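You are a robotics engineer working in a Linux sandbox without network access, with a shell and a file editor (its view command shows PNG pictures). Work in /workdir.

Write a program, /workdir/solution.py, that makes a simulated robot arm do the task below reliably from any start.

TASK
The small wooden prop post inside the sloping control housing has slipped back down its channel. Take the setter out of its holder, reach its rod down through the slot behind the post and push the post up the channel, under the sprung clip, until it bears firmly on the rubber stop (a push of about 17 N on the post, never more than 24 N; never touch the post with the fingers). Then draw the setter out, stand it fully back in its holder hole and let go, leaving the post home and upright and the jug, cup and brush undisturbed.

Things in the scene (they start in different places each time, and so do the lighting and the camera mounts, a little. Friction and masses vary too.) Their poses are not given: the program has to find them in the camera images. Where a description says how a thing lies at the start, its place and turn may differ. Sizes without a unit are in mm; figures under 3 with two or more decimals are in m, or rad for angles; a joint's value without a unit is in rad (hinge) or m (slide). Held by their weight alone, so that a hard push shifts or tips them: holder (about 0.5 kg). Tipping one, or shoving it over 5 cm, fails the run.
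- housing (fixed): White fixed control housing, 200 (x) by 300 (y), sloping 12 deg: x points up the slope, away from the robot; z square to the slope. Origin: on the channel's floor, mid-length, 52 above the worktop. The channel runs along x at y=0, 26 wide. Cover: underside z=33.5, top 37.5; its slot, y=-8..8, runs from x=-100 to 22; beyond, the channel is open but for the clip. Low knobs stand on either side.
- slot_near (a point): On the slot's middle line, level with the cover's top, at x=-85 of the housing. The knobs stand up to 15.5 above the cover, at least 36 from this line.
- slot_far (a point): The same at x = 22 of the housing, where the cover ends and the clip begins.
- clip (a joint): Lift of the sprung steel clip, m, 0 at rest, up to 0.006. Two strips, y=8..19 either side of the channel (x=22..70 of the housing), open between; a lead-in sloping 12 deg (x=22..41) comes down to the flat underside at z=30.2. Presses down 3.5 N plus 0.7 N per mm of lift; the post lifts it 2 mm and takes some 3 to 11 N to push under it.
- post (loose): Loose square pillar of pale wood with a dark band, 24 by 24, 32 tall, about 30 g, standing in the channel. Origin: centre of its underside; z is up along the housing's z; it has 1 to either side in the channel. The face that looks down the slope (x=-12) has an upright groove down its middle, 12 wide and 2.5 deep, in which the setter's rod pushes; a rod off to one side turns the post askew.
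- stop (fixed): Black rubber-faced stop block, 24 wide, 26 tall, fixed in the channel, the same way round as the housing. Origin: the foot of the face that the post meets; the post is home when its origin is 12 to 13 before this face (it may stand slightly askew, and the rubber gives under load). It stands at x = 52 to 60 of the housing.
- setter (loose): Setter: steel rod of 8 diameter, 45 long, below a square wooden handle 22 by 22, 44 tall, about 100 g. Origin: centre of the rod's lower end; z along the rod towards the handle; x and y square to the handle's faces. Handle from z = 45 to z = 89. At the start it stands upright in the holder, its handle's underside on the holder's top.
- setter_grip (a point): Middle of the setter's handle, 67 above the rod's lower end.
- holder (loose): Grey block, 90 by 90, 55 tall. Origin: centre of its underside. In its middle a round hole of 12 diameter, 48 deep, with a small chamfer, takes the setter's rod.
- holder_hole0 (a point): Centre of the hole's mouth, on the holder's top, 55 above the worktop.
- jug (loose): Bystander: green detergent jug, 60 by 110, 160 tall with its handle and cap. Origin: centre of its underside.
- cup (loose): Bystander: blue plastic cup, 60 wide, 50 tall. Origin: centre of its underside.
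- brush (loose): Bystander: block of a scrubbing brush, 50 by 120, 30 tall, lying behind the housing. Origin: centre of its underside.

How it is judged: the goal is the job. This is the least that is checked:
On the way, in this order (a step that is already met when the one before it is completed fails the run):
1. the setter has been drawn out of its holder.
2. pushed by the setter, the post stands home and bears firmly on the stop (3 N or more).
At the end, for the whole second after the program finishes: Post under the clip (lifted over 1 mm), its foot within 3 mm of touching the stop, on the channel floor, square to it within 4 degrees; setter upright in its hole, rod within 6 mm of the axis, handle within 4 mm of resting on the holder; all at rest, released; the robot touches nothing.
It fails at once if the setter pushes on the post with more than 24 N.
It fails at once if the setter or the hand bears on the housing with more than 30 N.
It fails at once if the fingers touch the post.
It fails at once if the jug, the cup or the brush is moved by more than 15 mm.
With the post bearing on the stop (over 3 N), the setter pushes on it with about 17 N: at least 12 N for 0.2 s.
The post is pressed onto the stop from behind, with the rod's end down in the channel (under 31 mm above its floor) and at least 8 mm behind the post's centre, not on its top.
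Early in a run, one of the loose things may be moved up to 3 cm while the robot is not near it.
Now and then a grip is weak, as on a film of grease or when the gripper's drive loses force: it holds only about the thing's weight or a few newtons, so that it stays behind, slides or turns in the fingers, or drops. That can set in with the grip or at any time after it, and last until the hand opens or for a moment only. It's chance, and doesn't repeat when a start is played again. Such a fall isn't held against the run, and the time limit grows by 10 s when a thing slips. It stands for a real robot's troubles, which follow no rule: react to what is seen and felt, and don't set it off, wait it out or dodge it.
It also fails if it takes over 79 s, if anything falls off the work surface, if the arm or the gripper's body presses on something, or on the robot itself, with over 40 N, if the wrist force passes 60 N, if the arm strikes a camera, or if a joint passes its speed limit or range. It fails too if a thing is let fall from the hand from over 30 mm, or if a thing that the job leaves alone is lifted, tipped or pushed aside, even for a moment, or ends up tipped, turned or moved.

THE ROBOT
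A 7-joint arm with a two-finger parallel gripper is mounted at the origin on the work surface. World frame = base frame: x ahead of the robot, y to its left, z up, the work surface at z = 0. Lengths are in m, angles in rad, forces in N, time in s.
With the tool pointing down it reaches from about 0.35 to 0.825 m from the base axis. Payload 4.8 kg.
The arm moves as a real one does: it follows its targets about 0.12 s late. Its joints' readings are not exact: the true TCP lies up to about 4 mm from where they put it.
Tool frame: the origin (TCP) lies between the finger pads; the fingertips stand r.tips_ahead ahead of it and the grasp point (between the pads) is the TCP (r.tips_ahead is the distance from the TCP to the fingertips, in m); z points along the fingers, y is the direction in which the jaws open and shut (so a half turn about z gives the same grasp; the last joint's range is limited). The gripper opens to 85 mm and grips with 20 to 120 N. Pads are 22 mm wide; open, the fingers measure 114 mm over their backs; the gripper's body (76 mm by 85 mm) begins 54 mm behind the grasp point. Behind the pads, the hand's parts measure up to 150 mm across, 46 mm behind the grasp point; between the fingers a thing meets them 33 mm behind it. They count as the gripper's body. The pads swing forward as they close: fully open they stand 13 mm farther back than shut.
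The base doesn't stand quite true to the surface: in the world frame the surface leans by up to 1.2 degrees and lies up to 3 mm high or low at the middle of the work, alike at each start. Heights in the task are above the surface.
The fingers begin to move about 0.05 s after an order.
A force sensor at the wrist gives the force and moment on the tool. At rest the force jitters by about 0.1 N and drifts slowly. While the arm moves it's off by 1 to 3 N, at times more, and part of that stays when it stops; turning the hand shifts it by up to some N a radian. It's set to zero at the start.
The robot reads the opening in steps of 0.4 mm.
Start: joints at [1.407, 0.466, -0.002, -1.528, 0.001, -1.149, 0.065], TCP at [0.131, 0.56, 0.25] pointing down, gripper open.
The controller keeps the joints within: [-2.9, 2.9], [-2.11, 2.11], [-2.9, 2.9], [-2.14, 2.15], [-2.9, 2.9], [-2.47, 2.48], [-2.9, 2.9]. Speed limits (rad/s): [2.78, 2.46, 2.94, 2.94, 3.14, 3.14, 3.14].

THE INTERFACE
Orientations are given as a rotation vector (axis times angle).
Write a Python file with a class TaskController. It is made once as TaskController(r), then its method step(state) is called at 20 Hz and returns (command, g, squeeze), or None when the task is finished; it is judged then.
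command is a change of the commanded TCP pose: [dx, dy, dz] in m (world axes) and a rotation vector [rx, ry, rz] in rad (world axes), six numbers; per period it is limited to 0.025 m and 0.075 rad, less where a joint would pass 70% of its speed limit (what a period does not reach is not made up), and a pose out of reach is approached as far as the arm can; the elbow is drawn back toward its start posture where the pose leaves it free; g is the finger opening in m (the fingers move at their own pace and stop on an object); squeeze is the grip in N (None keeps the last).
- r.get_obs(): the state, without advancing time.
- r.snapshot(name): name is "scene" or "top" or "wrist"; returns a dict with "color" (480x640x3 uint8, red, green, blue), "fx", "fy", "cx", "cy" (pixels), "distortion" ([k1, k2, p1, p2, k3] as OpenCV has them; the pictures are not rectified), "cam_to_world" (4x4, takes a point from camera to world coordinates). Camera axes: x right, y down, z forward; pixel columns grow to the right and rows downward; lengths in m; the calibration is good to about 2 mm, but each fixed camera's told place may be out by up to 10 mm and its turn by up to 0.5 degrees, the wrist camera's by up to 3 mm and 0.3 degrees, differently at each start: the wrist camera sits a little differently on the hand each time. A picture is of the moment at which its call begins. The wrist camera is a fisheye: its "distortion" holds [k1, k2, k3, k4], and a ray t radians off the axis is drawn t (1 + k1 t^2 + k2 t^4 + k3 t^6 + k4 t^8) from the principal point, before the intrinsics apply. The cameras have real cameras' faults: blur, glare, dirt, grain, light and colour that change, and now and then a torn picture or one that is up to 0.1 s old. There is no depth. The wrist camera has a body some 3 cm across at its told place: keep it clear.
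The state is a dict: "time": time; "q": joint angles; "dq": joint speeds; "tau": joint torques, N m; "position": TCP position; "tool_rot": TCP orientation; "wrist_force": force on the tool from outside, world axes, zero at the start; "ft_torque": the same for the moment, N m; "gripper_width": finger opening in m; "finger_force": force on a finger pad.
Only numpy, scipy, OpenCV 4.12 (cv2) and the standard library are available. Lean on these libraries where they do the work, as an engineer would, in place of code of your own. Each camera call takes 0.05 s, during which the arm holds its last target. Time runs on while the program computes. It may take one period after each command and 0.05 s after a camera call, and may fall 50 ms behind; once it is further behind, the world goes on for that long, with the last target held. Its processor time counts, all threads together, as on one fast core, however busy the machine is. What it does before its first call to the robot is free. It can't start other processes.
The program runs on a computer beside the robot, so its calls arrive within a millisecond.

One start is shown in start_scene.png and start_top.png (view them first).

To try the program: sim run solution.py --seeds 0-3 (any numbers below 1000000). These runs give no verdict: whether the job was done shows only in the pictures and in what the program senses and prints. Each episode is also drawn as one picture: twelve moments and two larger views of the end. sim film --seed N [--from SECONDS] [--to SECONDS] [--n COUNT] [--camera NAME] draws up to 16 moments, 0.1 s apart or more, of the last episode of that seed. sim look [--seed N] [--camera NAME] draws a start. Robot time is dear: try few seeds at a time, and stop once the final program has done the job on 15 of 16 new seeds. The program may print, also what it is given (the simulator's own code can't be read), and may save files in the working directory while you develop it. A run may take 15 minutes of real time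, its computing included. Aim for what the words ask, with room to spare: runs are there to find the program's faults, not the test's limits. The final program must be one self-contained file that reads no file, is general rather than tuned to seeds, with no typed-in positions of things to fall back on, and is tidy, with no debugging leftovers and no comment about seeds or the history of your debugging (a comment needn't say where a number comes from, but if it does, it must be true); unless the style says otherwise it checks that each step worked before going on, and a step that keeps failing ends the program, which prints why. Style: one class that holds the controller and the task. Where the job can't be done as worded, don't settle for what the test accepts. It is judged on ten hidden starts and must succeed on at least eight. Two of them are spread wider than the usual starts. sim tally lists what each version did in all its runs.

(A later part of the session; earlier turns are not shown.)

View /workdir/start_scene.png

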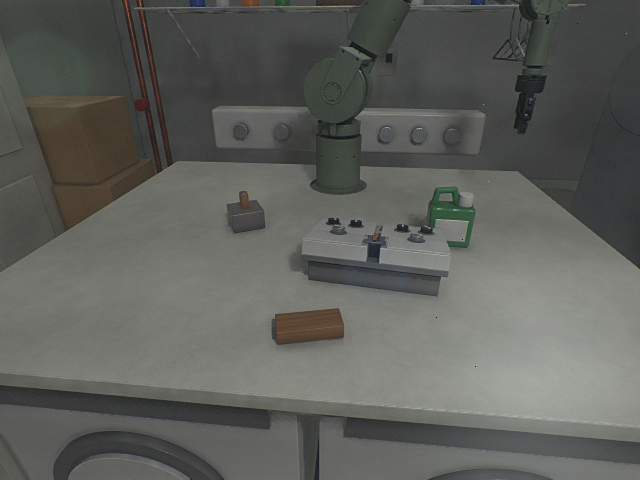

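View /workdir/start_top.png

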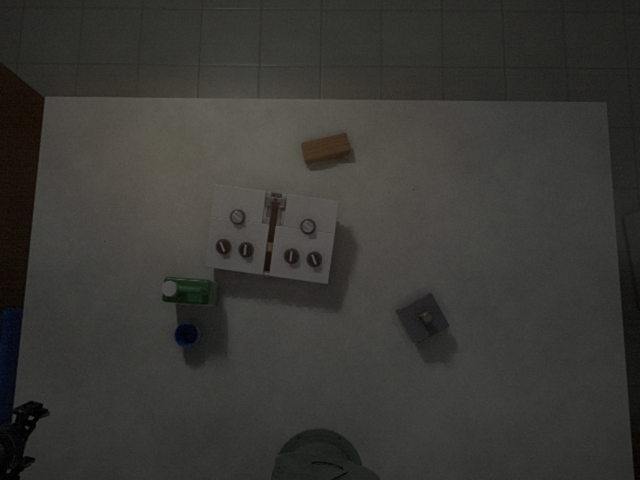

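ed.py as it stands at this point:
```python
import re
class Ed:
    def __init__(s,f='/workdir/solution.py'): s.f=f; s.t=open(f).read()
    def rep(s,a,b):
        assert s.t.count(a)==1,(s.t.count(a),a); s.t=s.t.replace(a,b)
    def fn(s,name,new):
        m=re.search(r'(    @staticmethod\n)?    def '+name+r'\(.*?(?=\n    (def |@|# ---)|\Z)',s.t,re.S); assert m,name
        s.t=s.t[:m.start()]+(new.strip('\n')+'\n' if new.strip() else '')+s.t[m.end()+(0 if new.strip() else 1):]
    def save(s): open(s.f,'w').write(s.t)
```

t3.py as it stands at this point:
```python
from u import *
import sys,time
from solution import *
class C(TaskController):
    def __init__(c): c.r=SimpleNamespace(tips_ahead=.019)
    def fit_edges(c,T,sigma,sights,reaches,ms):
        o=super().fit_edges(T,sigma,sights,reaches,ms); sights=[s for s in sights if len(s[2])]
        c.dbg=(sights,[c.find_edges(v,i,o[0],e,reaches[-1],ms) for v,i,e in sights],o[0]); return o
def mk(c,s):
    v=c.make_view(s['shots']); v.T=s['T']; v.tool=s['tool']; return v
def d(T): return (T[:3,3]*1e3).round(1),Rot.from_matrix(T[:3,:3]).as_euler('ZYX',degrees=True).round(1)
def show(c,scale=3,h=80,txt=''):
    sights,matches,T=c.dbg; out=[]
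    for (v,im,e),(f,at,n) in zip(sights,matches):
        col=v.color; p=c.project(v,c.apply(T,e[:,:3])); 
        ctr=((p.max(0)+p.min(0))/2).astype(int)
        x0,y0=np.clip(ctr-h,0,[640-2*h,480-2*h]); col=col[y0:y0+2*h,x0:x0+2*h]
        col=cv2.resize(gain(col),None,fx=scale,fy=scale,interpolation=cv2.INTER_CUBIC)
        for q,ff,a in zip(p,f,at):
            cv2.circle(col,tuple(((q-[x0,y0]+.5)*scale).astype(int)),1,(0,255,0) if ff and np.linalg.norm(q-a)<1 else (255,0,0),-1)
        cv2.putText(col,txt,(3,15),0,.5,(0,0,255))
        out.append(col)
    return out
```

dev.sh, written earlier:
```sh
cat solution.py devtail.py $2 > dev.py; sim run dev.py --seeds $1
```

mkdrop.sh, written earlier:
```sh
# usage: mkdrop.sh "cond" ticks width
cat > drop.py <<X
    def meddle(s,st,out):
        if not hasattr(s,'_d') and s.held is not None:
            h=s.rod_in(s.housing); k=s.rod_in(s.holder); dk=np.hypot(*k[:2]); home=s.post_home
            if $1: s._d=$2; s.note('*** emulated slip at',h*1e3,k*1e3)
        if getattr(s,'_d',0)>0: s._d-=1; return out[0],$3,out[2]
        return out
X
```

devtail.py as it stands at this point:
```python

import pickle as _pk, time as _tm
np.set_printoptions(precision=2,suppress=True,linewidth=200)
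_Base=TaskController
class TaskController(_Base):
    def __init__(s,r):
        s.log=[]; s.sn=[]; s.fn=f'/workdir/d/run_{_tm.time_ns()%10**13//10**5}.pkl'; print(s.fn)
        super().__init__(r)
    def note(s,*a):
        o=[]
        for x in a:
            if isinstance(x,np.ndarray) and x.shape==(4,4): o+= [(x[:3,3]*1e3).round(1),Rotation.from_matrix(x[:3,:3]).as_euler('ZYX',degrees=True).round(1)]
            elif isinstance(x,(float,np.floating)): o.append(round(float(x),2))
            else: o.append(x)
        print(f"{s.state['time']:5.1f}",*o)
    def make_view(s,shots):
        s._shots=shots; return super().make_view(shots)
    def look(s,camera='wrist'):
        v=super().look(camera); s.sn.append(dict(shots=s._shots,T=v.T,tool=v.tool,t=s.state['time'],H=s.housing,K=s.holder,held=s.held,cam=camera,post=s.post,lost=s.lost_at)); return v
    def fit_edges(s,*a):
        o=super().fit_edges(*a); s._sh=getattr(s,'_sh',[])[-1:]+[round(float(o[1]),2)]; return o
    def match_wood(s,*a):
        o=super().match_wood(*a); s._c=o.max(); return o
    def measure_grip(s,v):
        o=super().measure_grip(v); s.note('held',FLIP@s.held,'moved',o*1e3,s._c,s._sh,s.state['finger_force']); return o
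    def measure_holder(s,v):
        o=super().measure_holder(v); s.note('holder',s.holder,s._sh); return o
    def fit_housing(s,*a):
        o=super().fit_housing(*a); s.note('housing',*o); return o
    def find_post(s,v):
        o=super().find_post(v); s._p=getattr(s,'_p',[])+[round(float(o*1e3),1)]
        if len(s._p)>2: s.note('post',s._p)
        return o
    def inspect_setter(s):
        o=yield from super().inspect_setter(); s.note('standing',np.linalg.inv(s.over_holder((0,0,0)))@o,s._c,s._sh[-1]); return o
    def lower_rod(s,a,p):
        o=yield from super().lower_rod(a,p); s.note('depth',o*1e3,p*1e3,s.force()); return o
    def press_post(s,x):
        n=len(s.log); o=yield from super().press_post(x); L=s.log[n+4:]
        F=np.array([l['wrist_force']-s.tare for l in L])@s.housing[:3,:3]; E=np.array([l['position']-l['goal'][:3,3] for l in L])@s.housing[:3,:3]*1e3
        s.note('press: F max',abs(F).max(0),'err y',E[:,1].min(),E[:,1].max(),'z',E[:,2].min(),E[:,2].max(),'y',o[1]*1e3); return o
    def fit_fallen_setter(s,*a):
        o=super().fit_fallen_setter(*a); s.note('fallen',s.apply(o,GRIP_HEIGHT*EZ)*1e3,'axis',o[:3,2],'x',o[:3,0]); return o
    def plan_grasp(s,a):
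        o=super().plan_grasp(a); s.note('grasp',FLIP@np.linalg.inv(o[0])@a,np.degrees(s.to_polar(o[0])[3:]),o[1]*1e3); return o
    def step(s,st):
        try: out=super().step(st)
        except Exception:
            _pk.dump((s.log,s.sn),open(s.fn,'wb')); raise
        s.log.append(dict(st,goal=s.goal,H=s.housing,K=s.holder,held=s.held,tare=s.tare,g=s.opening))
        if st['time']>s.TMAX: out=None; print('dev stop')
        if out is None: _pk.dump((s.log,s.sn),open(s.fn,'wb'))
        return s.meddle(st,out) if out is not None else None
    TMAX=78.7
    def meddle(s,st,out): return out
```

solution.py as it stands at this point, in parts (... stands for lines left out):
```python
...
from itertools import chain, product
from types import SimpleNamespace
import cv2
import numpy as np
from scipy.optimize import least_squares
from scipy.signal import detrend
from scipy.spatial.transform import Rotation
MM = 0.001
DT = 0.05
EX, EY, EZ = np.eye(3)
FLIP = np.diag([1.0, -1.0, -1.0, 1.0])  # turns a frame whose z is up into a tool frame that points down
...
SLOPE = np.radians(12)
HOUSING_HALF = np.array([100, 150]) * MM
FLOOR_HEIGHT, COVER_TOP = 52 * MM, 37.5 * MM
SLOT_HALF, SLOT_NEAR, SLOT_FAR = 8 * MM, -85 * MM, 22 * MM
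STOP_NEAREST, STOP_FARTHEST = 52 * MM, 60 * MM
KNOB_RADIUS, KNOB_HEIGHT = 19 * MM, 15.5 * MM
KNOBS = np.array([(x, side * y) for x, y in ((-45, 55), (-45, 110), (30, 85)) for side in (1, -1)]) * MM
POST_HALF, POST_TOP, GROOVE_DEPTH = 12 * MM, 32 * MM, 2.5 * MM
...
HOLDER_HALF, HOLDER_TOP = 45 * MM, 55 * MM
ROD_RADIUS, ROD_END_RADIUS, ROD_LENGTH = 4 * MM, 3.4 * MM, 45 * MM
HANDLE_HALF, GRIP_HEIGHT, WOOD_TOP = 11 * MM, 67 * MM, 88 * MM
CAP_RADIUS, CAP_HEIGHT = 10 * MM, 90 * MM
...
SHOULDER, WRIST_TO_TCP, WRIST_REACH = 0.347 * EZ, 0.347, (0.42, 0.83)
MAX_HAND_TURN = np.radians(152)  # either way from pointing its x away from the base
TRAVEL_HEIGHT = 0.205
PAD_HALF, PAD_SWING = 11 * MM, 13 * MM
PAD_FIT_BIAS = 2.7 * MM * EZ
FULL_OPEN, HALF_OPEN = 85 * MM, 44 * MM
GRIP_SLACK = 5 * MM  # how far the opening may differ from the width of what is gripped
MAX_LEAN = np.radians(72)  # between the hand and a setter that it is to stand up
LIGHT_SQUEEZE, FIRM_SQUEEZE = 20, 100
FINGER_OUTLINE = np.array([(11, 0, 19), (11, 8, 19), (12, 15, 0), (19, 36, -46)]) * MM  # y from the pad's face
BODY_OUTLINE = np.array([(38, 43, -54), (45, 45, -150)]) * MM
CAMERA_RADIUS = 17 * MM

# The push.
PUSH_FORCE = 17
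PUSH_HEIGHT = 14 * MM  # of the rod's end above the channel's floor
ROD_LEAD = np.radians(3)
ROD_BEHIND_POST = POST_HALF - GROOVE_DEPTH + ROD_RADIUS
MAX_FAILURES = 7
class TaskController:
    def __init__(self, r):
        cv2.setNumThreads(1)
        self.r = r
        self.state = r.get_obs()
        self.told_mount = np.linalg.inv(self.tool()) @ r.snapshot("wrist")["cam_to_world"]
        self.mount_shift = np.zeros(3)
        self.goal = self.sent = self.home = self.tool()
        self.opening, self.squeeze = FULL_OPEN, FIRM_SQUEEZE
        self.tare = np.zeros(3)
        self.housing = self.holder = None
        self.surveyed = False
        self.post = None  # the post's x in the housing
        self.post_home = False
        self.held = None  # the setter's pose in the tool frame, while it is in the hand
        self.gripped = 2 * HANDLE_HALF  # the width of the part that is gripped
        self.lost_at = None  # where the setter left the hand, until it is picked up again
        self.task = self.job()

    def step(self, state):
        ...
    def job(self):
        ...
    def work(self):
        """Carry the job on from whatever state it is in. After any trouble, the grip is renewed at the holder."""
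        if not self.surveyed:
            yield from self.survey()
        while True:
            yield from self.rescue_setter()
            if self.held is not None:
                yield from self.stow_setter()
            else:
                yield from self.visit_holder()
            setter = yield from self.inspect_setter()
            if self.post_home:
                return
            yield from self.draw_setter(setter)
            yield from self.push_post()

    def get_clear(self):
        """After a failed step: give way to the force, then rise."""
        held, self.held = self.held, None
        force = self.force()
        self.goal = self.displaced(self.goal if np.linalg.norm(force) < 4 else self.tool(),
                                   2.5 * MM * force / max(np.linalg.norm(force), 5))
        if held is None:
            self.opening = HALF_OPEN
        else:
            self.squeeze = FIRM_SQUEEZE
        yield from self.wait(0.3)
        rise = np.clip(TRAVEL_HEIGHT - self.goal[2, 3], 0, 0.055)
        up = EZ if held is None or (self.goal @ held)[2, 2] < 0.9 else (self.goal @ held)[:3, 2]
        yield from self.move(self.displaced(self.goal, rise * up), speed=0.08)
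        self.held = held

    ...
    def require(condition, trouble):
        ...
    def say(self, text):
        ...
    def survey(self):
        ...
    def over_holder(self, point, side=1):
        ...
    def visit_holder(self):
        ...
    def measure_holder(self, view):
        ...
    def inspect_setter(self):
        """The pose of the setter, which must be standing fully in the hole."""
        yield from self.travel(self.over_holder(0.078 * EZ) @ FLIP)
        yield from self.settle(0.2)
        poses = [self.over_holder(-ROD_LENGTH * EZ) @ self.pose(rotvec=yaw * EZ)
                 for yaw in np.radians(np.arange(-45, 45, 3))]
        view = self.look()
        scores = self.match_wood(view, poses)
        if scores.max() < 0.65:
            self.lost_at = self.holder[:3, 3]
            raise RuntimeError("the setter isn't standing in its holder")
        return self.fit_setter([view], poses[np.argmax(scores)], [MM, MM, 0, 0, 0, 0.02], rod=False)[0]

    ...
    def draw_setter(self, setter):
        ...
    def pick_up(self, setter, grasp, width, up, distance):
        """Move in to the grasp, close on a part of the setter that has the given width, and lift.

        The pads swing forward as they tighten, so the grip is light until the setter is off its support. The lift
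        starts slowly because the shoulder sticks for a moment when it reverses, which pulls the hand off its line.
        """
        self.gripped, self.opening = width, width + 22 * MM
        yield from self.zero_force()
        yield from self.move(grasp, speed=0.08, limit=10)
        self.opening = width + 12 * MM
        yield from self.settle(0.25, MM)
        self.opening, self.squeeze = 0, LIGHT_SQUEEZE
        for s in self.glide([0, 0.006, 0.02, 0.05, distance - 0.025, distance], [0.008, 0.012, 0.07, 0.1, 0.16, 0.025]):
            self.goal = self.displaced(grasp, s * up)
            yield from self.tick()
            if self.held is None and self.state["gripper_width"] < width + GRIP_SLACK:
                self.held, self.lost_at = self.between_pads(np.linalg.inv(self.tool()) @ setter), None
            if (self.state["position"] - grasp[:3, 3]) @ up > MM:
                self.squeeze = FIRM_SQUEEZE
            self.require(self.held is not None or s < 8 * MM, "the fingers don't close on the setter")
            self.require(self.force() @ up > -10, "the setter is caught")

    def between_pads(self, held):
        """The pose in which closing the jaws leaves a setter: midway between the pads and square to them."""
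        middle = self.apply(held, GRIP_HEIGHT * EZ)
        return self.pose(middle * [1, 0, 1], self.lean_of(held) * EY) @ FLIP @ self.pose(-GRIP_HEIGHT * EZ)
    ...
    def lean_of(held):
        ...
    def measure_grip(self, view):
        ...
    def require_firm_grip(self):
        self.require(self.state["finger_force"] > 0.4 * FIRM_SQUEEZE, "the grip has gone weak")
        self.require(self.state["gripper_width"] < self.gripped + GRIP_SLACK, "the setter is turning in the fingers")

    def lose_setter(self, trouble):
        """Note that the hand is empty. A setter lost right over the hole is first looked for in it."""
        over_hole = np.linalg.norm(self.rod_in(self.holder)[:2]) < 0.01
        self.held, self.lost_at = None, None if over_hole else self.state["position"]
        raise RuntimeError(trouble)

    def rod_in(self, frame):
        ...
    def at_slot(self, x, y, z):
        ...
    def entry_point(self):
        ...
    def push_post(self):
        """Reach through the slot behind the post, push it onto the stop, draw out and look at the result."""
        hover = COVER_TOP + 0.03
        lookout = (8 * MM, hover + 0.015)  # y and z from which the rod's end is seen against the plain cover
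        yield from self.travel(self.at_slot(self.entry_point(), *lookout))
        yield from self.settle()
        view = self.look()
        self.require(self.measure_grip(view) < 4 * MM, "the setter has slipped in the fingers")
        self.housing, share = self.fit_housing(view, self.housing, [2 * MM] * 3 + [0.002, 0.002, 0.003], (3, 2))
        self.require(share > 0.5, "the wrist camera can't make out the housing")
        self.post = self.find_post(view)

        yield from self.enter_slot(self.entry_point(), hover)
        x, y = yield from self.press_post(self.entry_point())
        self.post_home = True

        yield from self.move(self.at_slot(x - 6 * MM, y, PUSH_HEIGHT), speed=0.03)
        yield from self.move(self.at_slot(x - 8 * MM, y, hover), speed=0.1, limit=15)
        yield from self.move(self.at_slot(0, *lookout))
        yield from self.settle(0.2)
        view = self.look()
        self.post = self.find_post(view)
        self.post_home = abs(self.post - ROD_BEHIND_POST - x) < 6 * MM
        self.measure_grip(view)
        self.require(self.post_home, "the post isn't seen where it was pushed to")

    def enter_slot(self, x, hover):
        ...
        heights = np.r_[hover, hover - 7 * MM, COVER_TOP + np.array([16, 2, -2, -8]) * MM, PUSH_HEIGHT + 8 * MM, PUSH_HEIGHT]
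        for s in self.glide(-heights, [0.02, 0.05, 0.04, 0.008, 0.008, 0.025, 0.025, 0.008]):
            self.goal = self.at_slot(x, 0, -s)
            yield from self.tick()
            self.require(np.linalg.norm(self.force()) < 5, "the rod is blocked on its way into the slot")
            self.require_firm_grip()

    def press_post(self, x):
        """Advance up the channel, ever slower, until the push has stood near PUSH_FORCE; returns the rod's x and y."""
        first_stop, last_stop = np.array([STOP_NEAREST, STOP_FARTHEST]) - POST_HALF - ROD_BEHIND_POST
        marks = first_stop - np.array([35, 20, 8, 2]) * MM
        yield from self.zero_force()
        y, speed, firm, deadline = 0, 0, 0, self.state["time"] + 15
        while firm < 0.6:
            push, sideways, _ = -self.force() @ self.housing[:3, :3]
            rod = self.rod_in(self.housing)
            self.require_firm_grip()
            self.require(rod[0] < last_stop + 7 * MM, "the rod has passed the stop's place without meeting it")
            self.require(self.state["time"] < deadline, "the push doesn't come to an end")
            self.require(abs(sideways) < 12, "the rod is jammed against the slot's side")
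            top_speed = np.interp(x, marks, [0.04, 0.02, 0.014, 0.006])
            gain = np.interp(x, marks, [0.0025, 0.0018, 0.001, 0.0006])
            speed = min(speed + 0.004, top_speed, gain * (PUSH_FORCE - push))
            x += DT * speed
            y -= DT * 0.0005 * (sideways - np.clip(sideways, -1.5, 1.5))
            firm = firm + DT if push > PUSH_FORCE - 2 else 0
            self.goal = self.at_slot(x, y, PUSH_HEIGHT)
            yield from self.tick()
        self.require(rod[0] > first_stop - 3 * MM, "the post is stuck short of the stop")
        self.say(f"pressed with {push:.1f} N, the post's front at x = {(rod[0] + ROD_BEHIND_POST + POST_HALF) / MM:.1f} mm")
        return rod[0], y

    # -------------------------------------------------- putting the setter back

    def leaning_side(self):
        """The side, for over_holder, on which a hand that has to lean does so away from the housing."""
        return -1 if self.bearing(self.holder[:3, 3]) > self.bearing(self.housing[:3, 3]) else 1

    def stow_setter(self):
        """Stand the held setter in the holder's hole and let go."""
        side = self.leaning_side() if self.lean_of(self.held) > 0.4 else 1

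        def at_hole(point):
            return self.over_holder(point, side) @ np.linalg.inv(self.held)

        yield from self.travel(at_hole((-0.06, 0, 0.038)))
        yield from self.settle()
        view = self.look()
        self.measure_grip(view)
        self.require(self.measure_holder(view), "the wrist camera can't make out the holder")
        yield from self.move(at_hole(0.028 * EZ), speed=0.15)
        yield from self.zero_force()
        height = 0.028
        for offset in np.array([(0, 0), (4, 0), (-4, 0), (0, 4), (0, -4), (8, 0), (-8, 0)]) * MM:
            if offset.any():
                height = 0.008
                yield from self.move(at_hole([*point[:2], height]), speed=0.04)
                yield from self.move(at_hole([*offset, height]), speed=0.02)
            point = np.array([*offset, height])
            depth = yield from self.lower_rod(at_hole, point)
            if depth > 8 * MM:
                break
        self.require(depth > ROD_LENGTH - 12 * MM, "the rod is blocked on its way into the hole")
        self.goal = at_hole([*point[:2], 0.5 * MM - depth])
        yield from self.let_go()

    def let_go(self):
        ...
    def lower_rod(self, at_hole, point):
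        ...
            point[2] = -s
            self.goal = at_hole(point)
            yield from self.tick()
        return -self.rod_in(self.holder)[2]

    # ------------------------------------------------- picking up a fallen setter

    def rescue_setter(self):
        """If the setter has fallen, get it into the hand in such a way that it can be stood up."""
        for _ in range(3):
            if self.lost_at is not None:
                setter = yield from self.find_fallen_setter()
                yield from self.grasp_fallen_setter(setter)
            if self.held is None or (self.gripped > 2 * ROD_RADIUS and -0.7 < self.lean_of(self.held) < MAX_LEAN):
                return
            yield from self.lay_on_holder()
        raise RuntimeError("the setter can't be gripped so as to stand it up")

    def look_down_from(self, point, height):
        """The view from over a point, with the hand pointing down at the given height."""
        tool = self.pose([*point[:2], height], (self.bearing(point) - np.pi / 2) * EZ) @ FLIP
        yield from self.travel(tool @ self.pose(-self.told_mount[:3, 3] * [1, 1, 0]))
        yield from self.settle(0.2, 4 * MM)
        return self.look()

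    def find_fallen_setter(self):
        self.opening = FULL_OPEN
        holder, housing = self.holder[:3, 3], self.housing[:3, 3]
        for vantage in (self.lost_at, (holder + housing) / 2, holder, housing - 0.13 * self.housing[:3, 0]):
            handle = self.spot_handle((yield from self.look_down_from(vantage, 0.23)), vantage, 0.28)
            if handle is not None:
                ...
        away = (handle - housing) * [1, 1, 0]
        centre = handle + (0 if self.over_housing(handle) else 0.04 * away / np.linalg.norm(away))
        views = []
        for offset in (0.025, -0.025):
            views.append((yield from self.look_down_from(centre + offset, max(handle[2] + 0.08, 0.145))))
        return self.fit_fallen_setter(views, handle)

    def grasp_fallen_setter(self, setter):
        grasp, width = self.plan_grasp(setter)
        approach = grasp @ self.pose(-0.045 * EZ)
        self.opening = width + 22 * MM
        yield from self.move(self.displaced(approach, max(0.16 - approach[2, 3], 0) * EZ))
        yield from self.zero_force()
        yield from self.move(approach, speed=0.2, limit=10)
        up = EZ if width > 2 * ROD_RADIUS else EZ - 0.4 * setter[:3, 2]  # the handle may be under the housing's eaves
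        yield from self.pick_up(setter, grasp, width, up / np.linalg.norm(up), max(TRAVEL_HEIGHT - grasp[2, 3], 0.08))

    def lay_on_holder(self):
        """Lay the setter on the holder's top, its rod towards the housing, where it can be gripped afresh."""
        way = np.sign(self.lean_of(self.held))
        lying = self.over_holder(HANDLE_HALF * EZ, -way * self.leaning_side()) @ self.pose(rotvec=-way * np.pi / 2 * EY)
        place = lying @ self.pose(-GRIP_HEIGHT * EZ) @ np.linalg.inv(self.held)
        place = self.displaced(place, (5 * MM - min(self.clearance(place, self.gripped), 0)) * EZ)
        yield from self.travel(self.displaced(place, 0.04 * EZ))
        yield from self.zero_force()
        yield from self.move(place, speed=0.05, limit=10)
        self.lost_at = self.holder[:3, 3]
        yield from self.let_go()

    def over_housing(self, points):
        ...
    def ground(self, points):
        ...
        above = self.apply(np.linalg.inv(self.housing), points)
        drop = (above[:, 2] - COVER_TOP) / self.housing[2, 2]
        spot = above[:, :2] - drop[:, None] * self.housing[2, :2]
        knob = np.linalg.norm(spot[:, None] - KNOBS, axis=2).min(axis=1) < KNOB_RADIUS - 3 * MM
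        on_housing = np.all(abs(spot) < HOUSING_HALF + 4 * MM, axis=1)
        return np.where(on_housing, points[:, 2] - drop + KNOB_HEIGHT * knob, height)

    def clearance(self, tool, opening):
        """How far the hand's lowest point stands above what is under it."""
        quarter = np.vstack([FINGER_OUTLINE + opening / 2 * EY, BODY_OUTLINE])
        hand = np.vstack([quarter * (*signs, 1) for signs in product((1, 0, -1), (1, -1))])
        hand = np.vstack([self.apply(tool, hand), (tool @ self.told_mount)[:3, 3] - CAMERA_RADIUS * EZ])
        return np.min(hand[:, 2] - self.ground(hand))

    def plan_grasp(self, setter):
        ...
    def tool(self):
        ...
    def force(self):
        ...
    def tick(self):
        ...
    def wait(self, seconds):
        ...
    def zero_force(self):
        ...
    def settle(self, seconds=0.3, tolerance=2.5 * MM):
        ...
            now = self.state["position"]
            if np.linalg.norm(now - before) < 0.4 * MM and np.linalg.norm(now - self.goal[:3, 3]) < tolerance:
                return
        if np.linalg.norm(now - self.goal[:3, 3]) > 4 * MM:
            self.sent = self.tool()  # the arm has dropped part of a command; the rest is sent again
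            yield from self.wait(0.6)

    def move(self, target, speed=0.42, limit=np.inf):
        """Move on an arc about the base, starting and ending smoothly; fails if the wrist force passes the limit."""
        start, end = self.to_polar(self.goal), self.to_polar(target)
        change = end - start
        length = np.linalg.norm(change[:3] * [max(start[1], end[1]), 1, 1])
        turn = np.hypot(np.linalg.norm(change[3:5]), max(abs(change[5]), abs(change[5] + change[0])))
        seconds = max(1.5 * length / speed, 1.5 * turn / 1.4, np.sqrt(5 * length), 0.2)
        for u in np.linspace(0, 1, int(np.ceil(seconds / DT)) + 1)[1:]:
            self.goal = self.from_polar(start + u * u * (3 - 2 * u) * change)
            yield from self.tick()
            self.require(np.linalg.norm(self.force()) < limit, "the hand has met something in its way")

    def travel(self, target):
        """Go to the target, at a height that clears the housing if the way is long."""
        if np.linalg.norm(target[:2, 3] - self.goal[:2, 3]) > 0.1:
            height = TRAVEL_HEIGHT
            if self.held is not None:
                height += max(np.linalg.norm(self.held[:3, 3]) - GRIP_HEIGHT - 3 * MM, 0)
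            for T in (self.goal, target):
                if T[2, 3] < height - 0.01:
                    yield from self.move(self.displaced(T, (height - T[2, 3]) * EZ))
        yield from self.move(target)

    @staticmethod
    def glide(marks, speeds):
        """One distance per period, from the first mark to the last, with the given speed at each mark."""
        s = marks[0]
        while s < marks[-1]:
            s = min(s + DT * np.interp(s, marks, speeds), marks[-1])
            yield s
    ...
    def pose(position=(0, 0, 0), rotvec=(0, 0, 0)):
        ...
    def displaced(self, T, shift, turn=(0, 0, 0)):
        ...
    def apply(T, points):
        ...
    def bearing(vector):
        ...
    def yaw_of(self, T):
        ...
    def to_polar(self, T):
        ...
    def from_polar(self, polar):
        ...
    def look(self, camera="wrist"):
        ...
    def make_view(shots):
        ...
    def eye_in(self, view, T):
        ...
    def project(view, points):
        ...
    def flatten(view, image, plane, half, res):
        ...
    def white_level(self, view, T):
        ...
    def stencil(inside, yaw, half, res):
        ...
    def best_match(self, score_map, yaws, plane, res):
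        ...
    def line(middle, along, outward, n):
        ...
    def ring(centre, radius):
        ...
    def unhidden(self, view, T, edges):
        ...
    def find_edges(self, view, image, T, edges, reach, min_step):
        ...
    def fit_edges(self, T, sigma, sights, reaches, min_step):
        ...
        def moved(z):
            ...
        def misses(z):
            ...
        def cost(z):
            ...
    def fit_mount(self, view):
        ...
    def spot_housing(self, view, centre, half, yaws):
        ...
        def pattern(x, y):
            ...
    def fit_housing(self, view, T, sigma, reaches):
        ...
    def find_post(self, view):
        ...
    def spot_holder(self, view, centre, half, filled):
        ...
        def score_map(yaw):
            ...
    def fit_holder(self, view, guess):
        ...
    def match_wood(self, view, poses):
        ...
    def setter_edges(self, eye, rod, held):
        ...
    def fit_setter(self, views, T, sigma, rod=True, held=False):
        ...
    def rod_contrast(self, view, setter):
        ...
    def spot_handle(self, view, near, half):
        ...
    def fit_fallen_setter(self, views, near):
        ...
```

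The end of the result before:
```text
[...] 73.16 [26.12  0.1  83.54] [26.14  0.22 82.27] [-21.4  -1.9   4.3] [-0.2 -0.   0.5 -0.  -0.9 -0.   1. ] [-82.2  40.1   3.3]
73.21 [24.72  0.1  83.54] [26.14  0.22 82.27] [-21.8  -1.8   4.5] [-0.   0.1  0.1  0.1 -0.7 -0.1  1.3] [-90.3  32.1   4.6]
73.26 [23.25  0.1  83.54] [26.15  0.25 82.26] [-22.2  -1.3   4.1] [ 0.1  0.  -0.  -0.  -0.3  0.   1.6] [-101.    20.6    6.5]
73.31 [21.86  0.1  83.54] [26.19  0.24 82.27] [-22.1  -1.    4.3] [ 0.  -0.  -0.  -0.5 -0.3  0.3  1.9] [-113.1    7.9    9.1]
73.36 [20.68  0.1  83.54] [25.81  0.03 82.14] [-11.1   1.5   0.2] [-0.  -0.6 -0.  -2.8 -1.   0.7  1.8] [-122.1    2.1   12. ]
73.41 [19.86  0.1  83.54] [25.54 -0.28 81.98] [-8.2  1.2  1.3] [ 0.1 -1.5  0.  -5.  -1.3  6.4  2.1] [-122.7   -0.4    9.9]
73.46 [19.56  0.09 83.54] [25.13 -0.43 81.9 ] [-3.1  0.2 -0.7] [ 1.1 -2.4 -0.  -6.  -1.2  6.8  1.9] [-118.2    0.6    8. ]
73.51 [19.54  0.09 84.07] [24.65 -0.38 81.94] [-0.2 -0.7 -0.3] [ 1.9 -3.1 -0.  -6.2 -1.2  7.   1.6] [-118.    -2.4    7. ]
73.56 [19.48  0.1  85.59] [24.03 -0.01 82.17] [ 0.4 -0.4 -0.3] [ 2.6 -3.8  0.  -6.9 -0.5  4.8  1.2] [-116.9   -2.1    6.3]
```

```bash
cd /workdir; python3 - <<'E'
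from ed import *
e=Ed()
e.fn('press_post','''
    def press_post(self, x):
        """Advance up the channel, ever slower, until the push has stood near PUSH_FORCE; returns the rod's x and y.

        The push isn't held for longer: joints that stick let the force creep up while the hand stands still.
        """
        first_stop, last_stop = np.array([STOP_NEAREST, STOP_FARTHEST]) - POST_HALF - ROD_BEHIND_POST
        marks = first_stop - np.array([38, 22, 8, 2]) * MM
        yield from self.zero_force()
        y, speed, firm, deadline = 0, 0, 0, self.state["time"] + 15
        while True:
            push, sideways, _ = -self.force() @ self.housing[:3, :3]
            rod = self.rod_in(self.housing)
            firm = firm + DT if push > PUSH_FORCE - 4 else 0
            if (firm > 0.42 and push > PUSH_FORCE - 0.7) or (firm > 0.27 and push > PUSH_FORCE + 1.5):
                break
            self.require_firm_grip()
            self.require(push < PUSH_FORCE + 3, "the push has risen too fast")
            self.require(rod[0] < last_stop + 7 * MM, "the rod has passed the stop's place without meeting it")
            self.require(self.state["time"] < deadline, "the push doesn't come to an end")
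            self.require(abs(sideways) < 12, "the rod is jammed against the slot's side")
            top_speed = np.interp(x, marks, [0.04, 0.016, 0.013, 0.006])
            gain = np.interp(x, marks, [0.0025, 0.0014, 0.001, 0.00055])
            speed = min(speed + 0.004, top_speed, gain * (PUSH_FORCE + 0.5 - push))
            x += DT * speed
            y -= DT * 0.0005 * (sideways - np.clip(sideways, -1.5, 1.5))
            self.goal = self.at_slot(x, y, PUSH_HEIGHT)
            yield from self.tick()
        self.require(rod[0] > first_stop - 3 * MM, "the post is stuck short of the stop")
        self.say(f"pressed with {push:.1f} N, the post's front at x = {(rod[0] + ROD_BEHIND_POST + POST_HALF) / MM:.1f} mm")
        return rod[0], y
''')
e.rep('''        yield from self.move(self.at_slot(x - 6 * MM, y, PUSH_HEIGHT), speed=0.03)
''','''        self.goal = self.at_slot(x - 7 * MM, y, PUSH_HEIGHT)
        yield from self.wait(0.35)
''')
e.rep("2.5 * MM * force / max(np.linalg.norm(force), 5))","5 * MM * force / max(np.linalg.norm(force), 10))")
e.fn('move','''
    def move(self, target, speed=0.42, limit=np.inf):
        """Move on an arc about the base, with ramped speed; fails if the wrist force passes the limit."""
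        start, end = self.to_polar(self.goal), self.to_polar(target)
        change = end - start
        length = np.linalg.norm(change[:3] * [max(start[1], end[1]), 1, 1])
        turn = np.hypot(np.linalg.norm(change[3:5]), max(abs(change[5]), abs(change[5] + change[0])))
        cruise = max(length / speed, turn / 1.35, 0.1)
        ramp = min(max(length / cruise / 0.9, 0.3), 0.5)
        speeds = np.convolve(np.ones(int(np.ceil(cruise / DT))), np.ones(round(ramp / DT)))
        for share in np.cumsum(speeds) / speeds.sum():
            self.goal = self.from_polar(start + share * change)
            yield from self.tick()
            self.require(np.linalg.norm(self.force()) < limit, "the hand has met something in its way")
''')
e.rep("cruise = max(length / speed, turn / 1.35, 0.1)","cruise = max(length / speed, turn / 1.35, np.sqrt(length), 0.1)")
e.fn('travel','''
    def travel(self, target):
        """Go to the target, at a height that clears the housing if the way is long."""
        speed = 0.42 if self.held is None else 0.3
        if np.linalg.norm(target[:2, 3] - self.goal[:2, 3]) > 0.1:
            height = TRAVEL_HEIGHT
            if self.held is not None:
                height += max(np.linalg.norm(self.held[:3, 3]) - GRIP_HEIGHT - 3 * MM, 0)
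            for T in (self.goal, target):
                if T[2, 3] < height - 0.01:
                    yield from self.move(self.displaced(T, (height - T[2, 3]) * EZ), speed)
        yield from self.move(target, speed)
''')
e.fn('leaning_side','')
e.rep('''        side = self.leaning_side() if self.lean_of(self.held) > 0.4 else 1
''','''        seated = self.over_holder(-ROD_LENGTH * EZ) @ np.linalg.inv(self.held)
        # A hand that holds the setter askew has to lean, and may have room for that on one side only.
        side = -1 if self.lean_of(self.held) > 0.4 and self.clearance(seated, HALF_OPEN, fingers=False) < 8 * MM else 1
''')
e.rep('''        yield from self.let_go()

    def let_go''','''        self.lost_at = None
        yield from self.let_go()

    def let_go''')
e.rep('''    def clearance(self, tool, opening):''','''    def clearance(self, tool, opening, fingers=True):''')
e.rep("np.vstack([FINGER_OUTLINE + opening / 2 * EY, BODY_OUTLINE])","np.vstack([FINGER_OUTLINE + opening / 2 * EY, BODY_OUTLINE]) if fingers else BODY_OUTLINE")
e.rep("self.held, self.lost_at = self.between_pads(np.linalg.inv(self.tool()) @ setter), None","self.held = self.between_pads(np.linalg.inv(self.tool()) @ setter)")
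e.rep('''            self.require(self.force() @ up > -10, "the setter is caught")
''','''            self.require(self.force() @ up > -10, "the setter is caught")
            if 0.015 < s < 0.04 and self.state["finger_force"] < WEAK_GRIP:
                yield from self.move(self.displaced(grasp, 3 * MM * up), speed=0.06)
                yield from self.let_go()
                raise RuntimeError("the grip is weak, so the setter has been put back")
''')
e.rep("> 0.4 * FIRM_SQUEEZE,","> WEAK_GRIP,")
e.rep("LIGHT_SQUEEZE, FIRM_SQUEEZE = 20, 100","LIGHT_SQUEEZE, FIRM_SQUEEZE, WEAK_GRIP = 20, 100, 33")
e.rep("until it is picked up again","until it is back in the holder")
e.fn('rescue_setter','''
    def rescue_setter(self):
        """If the setter has fallen, get it into the hand in such a way that it can be stood up."""
        if self.held is None and self.lost_at is not None:
            handle = yield from self.search_for_handle()
            yield from self.grasp_fallen_setter(handle)
        if self.held is not None and not self.can_stand_up():
            handle = yield from self.lay_on_holder()
            yield from self.grasp_fallen_setter(handle)
            self.require(self.can_stand_up(), "the setter can't be gripped so as to stand it up")

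    def can_stand_up(self):
        return self.gripped > 2 * ROD_RADIUS and -0.7 < self.lean_of(self.held) < MAX_LEAN
''')
e.fn('find_fallen_setter','''
    def search_for_handle(self):
        self.opening = FULL_OPEN
        holder, housing = self.holder[:3, 3], self.housing[:3, 3]
        for vantage in (self.lost_at, (holder + housing) / 2, holder, housing - 0.13 * self.housing[:3, 0]):
            handle = self.spot_handle((yield from self.look_down_from(vantage, 0.23)), vantage, 0.28)
            if handle is not None:
                return handle
        self.lost_at = None
        raise RuntimeError("the fallen setter is nowhere to be seen")
''')
e.rep('''    def grasp_fallen_setter(self, setter):
''','''    def grasp_fallen_setter(self, handle):
        """Measure from two places how the setter lies, with its handle near the given point, and pick it up."""
        self.opening = FULL_OPEN
        away = (handle - self.housing[:3, 3]) * [1, 1, 0]
        centre = handle + (0 if self.over_housing(handle) else 0.04 * away / np.linalg.norm(away))
        views = []
        for offset in (0.025, -0.025):
            views.append((yield from self.look_down_from(centre + offset, max(handle[2] + 0.08, 0.145))))
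        setter = self.fit_fallen_setter(views, handle)
''')
e.rep('''"""Lay the setter on the holder's top, its rod towards the housing, where it can be gripped afresh."""''','''"""Lay the setter on the holder's top, where it can be gripped afresh; returns where its handle is."""''')
e.rep("-way * self.leaning_side())","way)")
e.rep('''        self.lost_at = self.holder[:3, 3]
        yield from self.let_go()
''','''        self.lost_at = lying[:3, 3]
        yield from self.let_go()
        return self.lost_at
''')
e.rep("up / np.linalg.norm(up), max(TRAVEL_HEIGHT - grasp[2, 3], 0.08))","up / np.linalg.norm(up), max(0.17 - grasp[2, 3], 0.08))")
e.save()
E
sed -i 's/^import pickle as _pk/import warnings; warnings.simplefilter("ignore")\n&/' devtail.py
python3 - <<'E'
s=open('/workdir/devtail.py').read()
s=s.replace("        return s.meddle","        if s.post_home and not hasattr(s,'_pt'): s._pt=st['time']\n        if hasattr(s,'_pt') and s._pt and st['time']>s._pt+.6: s._pt=0; s.note('after press',np.array([-(l['wrist_force']-l['tare'])@s.housing[:3,0] for l in s.log[-24:-4]]).round(1))\n        return s.meddle")
open('/workdir/devtail.py','w').write(s)
E
sh mkdrop.sh "h[2]<0.02 and h[0]>0.0 and abs(h[1])<.01 and not home" 8 0.026; sh dev.sh 15-17 drop.py
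```

```text
seed 15: ran (55.03 s, 0.23 s of it while the program computed)
  peaks (forces smoothed over 0.04 s; joint_speed as a share of its limit): {'wrist_N': 24.06, 'joint_speed': 0.25}
  printed:
    /workdir/d/run_77613992.pkl
      3.7 housing [602.6  11.2  56.3] [ -6.7 -11.8   0.2] 1.0
      6.4 holder [ 340.8 -296.5   63.7] [49.5 -0.   0.3] [1.0, 1.0]
      7.7 standing [ -0.9   0.1 -45. ] [14.1  0.   0. ] 0.94 0.82
     12.6 held [  1.8  -0.  -69.2] [-0.  -1.1  0. ] moved 1.47 0.56 [0.81, 0.81] 97.48
     15.3 held [  1.9  -0.  -69.2] [-0. -1. -0.] moved 0.09 0.52 [1.0, 1.0] 97.67
     15.3 housing [602.8  11.1  57.4] [ -6.7 -11.8   0.2] 0.99
     20.7 *** emulated slip at [ 0.78  0.83 14.47] [403.47   2.56   7.77]
     20.8 s  trouble: the grip has gone weak
     25.1 s  trouble: the setter isn't seen in the hand
     30.4 s  trouble: the fallen setter isn't where it was seen
     36.1 s  trouble: the fallen setter isn't where it was seen
     41.7 s  trouble: the fallen setter isn't where it was seen
     47.4 s  trouble: the fallen setter isn't where it was seen
     52.7 s  trouble: the fallen setter isn't where it was seen
     53.7 s  giving up after 7 failed steps
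seed 16: ran (79.04 s, 0.19 s of it while the program computed)
  peaks (forces smoothed over 0.04 s; joint_speed as a share of its limit): {'wrist_N': 26.18, 'joint_speed': 0.2}
  printed:
    /workdir/d/run_77614005.pkl
      3.7 housing [651.3 -46.8  56.6] [ -4.1 -12.   -0.3] 0.99
      6.4 holder [608.4 359.   57.8] [ 2.2  0.1 -0.2] [0.49, 0.85]
      8.0 holder [608.6 358.9  57.8] [ 2.2  0.1 -0.2] [0.85, 0.84]
      9.0 standing [ -0.5   0.2 -45. ] [-22.8   0.    0. ] 0.96 0.83
     14.8 held [  1.5   0.  -70.1] [ 0.  -1.4 -0. ] moved 1.09 0.96 [0.9, 0.93] 97.26
     17.1 held [  1.4  -0.  -70.1] [ 0.  -1.4 -0. ] moved 0.05 0.92 [0.9, 0.9] 97.49
     17.1 housing [651.5 -46.9  57.3] [ -4.2 -12.   -0.3] 1.0
     22.2 *** emulated slip at [ 0.88  0.33 14.59] [  24.83 -406.55   12.3 ]
     22.3 s  trouble: the grip has gone weak
     27.4 held [  1.5   0.  -86. ] [ 0.  -1.1 -0. ] moved 15.88 0.93 [1.0, 0.62] 95.9
     27.4 holder [606.2 357.3  57.6] [ 2.3  0.1 -0.2] [0.84, 0.84]
     30.1 depth -0.01 [ 0.    0.   -1.69] [-0.82  0.04  7.86]
     32.5 depth -0.05 [ 4.    0.   -2.22] [ 0.53  0.98 11.82]
     35.1 depth -0.13 [-4.    0.   -1.87] [-0.68 -0.08  6.77]
     40.0 depth 43.79 [ -0.01   3.99 -45.2 ] [-3.01 -0.29  9.33]
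     41.8 standing [  0.1  -0.3 -45. ] [-4.9  0.   0. ] 0.95 0.77
     45.9 s  trouble: the grip is weak, so the setter has been put back
     48.5 holder [605.2 356.1  57.5] [ 2.2  0.1 -0.2] [0.85, 0.85]
     49.8 standing [ -0.8   0.9 -45. ] [-0.8  0.   0. ] 0.95 0.83
     54.1 held [  1.6   0.  -69.4] [-0.  -1.2 -0. ] moved 1.12 0.96 [0.95, 0.9] 95.87
     56.3 held [  1.7   0.  -69.4] [-0.  -1.6 -0. ] moved 0.09 0.92 [0.93, 0.9] 96.05
     56.3 housing [651.7 -46.8  56.2] [ -4.2 -12.   -0.3] 1.0
     56.3 post [-8.0, -8.5, 16.5]
     65.2 s  pressed with 16.3 N, the post's front at x = 58.7 mm
     65.2 press: F max [16.11  1.47  4.24] err y -0.19 0.45 z -0.98 0.79 y 0.0
     65.8 after press [13.  13.6 13.9 14.6 15.  14.9 15.2 15.6 15.9 15.9 16.1 16.3 15.7  9.5  3.1 -0.2 -0.1  0.3 -0.  -0. ]
     67.4 post [-8.0, -8.5, 16.5, 46.5]
     67.4 held [  1.6   0.  -69.4] [-0.  -1.8  0. ] moved 0.05 0.92 [0.93, 0.93] 96.42
     70.7 held [  1.8   0.  -69.4] [ 0.  -1.5  0. ] moved 0.12 0.95 [0.81, 0.88] 96.43
     70.7 holder [605.6 355.7  56.9] [ 2.4  0.1 -0.3] [0.85, 0.85]
     75.9 depth 44.0 [  0.     0.   -45.32] [-1.29  0.87  7.06]
     77.6 standing [ -0.4   0.5 -45. ] [-4.2  0.   0. ] 0.95 0.98
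     77.6 s  done: the post is home and the setter stands in its holder
seed 17: ran (80.05 s, 0.2 s of it while the program computed)
  peaks (forces smoothed over 0.04 s; joint_speed as a share of its limit): {'wrist_N': 50.47, 'joint_speed': 0.21}
  printed:
    /workdir/d/run_77613993.pkl
      3.7 housing [621.8 -32.3  56.4] [ -3.7 -11.7  -0.5] 1.0
      6.1 holder [526.1 275.4  58.5] [16.9  0.4 -0.3] [0.45, 1.0]
      7.5 standing [ -0.7   0.6 -45. ] [-9.  0.  0.] 0.97 0.73
     12.2 s  trouble: the grip is weak, so the setter has been put back
     14.8 holder [527.  275.5  58.5] [16.9  0.4 -0.3] [1.0, 1.0]
     15.8 standing [ -0.8   1.6 -45. ] [-8.  0.  0.] 0.94 0.73
     19.9 held [  0.9   0.  -69.1] [ 0.  -0.7  0. ] moved 0.72 0.88 [0.95, 0.95] 97.73
     21.8 held [  0.7  -0.  -69.1] [ 0.  -0.6 -0. ] moved 0.16 0.82 [1.0, 1.0] 97.83
     21.8 housing [622.  -32.6  57.5] [ -3.7 -11.7  -0.5] 1.0
     27.1 *** emulated slip at [ 0.76  0.3  14.5 ] [  -0.67 -321.25   11.58]
     27.2 s  trouble: the grip has gone weak
     31.5 held [ -0.1  -0.  -89.6] [ 0.   0.2 -0. ] moved 20.52 0.83 [1.0, 0.69] 94.98
     31.5 holder [526.3 275.3  59.1] [17.   0.4 -0.3] [1.0, 1.0]
     34.8 depth 5.49 [ 0.    0.   -9.43] [-1.04  0.33 26.53]
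     37.9 depth 5.21 [ 4.    0.   -8.69] [-0.26 -0.2  12.65]
     41.2 depth 5.27 [-4.    0.   -8.69] [ 0.04  0.24 17.56]
     44.4 depth 6.05 [  0.     4.   -10.24] [-0.2   0.6  24.35]
     47.8 depth 5.19 [ 0.   -4.   -8.69] [-0.34  0.17 12.89]
     51.0 depth 5.22 [ 8.    0.   -8.69] [-0.3   0.31 13.61]
     54.8 depth 5.22 [-8.    0.   -8.69] [-0.48  0.46 16.64]
     54.8 s  trouble: the rod is blocked on its way into the hole
     57.3 held [ -1.3  -0.  -89.5] [ 0.   1.3 -0. ] moved 1.27 0.85 [0.64, 0.64] 95.41
     57.3 holder [524.5 274.1  58.6] [16.9  0.4 -0.3] [0.96, 0.96]
     60.5 depth 4.74 [ 0.    0.   -8.02] [-0.55  0.09 14.56]
     63.6 depth 4.48 [ 4.    0.   -7.41] [-0.22  0.47  4.03]
     66.8 depth 4.53 [-4.    0.   -7.41] [-0.29  0.49  5.58]
     69.9 depth 5.17 [ 0.    4.   -8.69] [-0.53  0.67 17.21]
     73.2 depth 4.46 [ 0.   -4.   -7.41] [-0.7   0.12  4.27]
     76.3 depth 4.51 [ 8.    0.   -7.41] [-0.44 -0.02  4.48]
    dev stop
seed 15 drawn, picture: /workdir/pics/film_37_15.png
seed 16 drawn, picture: /workdir/pics/film_37_16.png
seed 17 drawn, picture: /workdir/pics/film_37_17.png
3 run
```

```bash
cd /workdir; cat > t13.py <<'E'
from t3 import *
c=C(); ims=[]
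for f,ts in (('77613992',(12.6,15.3,25.1)),('77614005',(27.4,)),('77613993',(21.8,31.5,57.3))):
    l,sn=pickle.load(open(f'd/run_{f}.pkl','rb'))
    for t in ts:
        s=min(sn,key=lambda s:abs(s['t']-t)); v=mk(c,s); c.held=s['held']; c.lose_setter=lambda x:print(x)
        c.measure_grip(v); ims+=show(c,6,40,f+str(t)); print(f,t,d(FLIP@c.held),[x['gripper_width'] for x in l if x['time']>=t-.1][0])
        if t==15.3: ims.append(cv2.cvtColor(cv2.resize(np.clip(v.wood[215:295,275:355]*300+80,0,255).astype(np.uint8),None,fx=6,fy=6),cv2.COLOR_GRAY2RGB))
save('m.png',tile(ims,4))
l,sn=pickle.load(open(f'd/run_77613992.pkl','rb')); save('m2.png',tile([gain(mk(c,s).color) for s in sn[7:11]],2))
E
python3 -W ignore t13.py
```

View /workdir/m.png

View /workdir/m2.png

```text
77613992 12.6 (array([  1.8,  -0. , -69.2]), array([-0. , -1.1,  0. ])) 0.020886
77613992 15.3 (array([  1.9,  -0. , -69.2]), array([-0., -1., -0.])) 0.020886
the setter isn't seen in the hand
77613992 25.1 (array([ -0.8,  -0. , -97. ]), array([ 0. , -0.1, -0. ])) 0.020531999999999998
77614005 27.4 (array([  1.5,   0. , -86. ]), array([ 0. , -1.1, -0. ])) 0.020531999999999998
77613993 21.8 (array([  0.7,  -0. , -69.1]), array([ 0. , -0.6, -0. ])) 0.020886
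77613993 31.5 (array([ -0.1,  -0. , -89.6]), array([ 0. ,  0.2, -0. ])) 0.020531999999999998
77613993 57.3 (array([ -1.3,  -0. , -89.5]), array([ 0. ,  1.3, -0. ])) 0.020531999999999998
```

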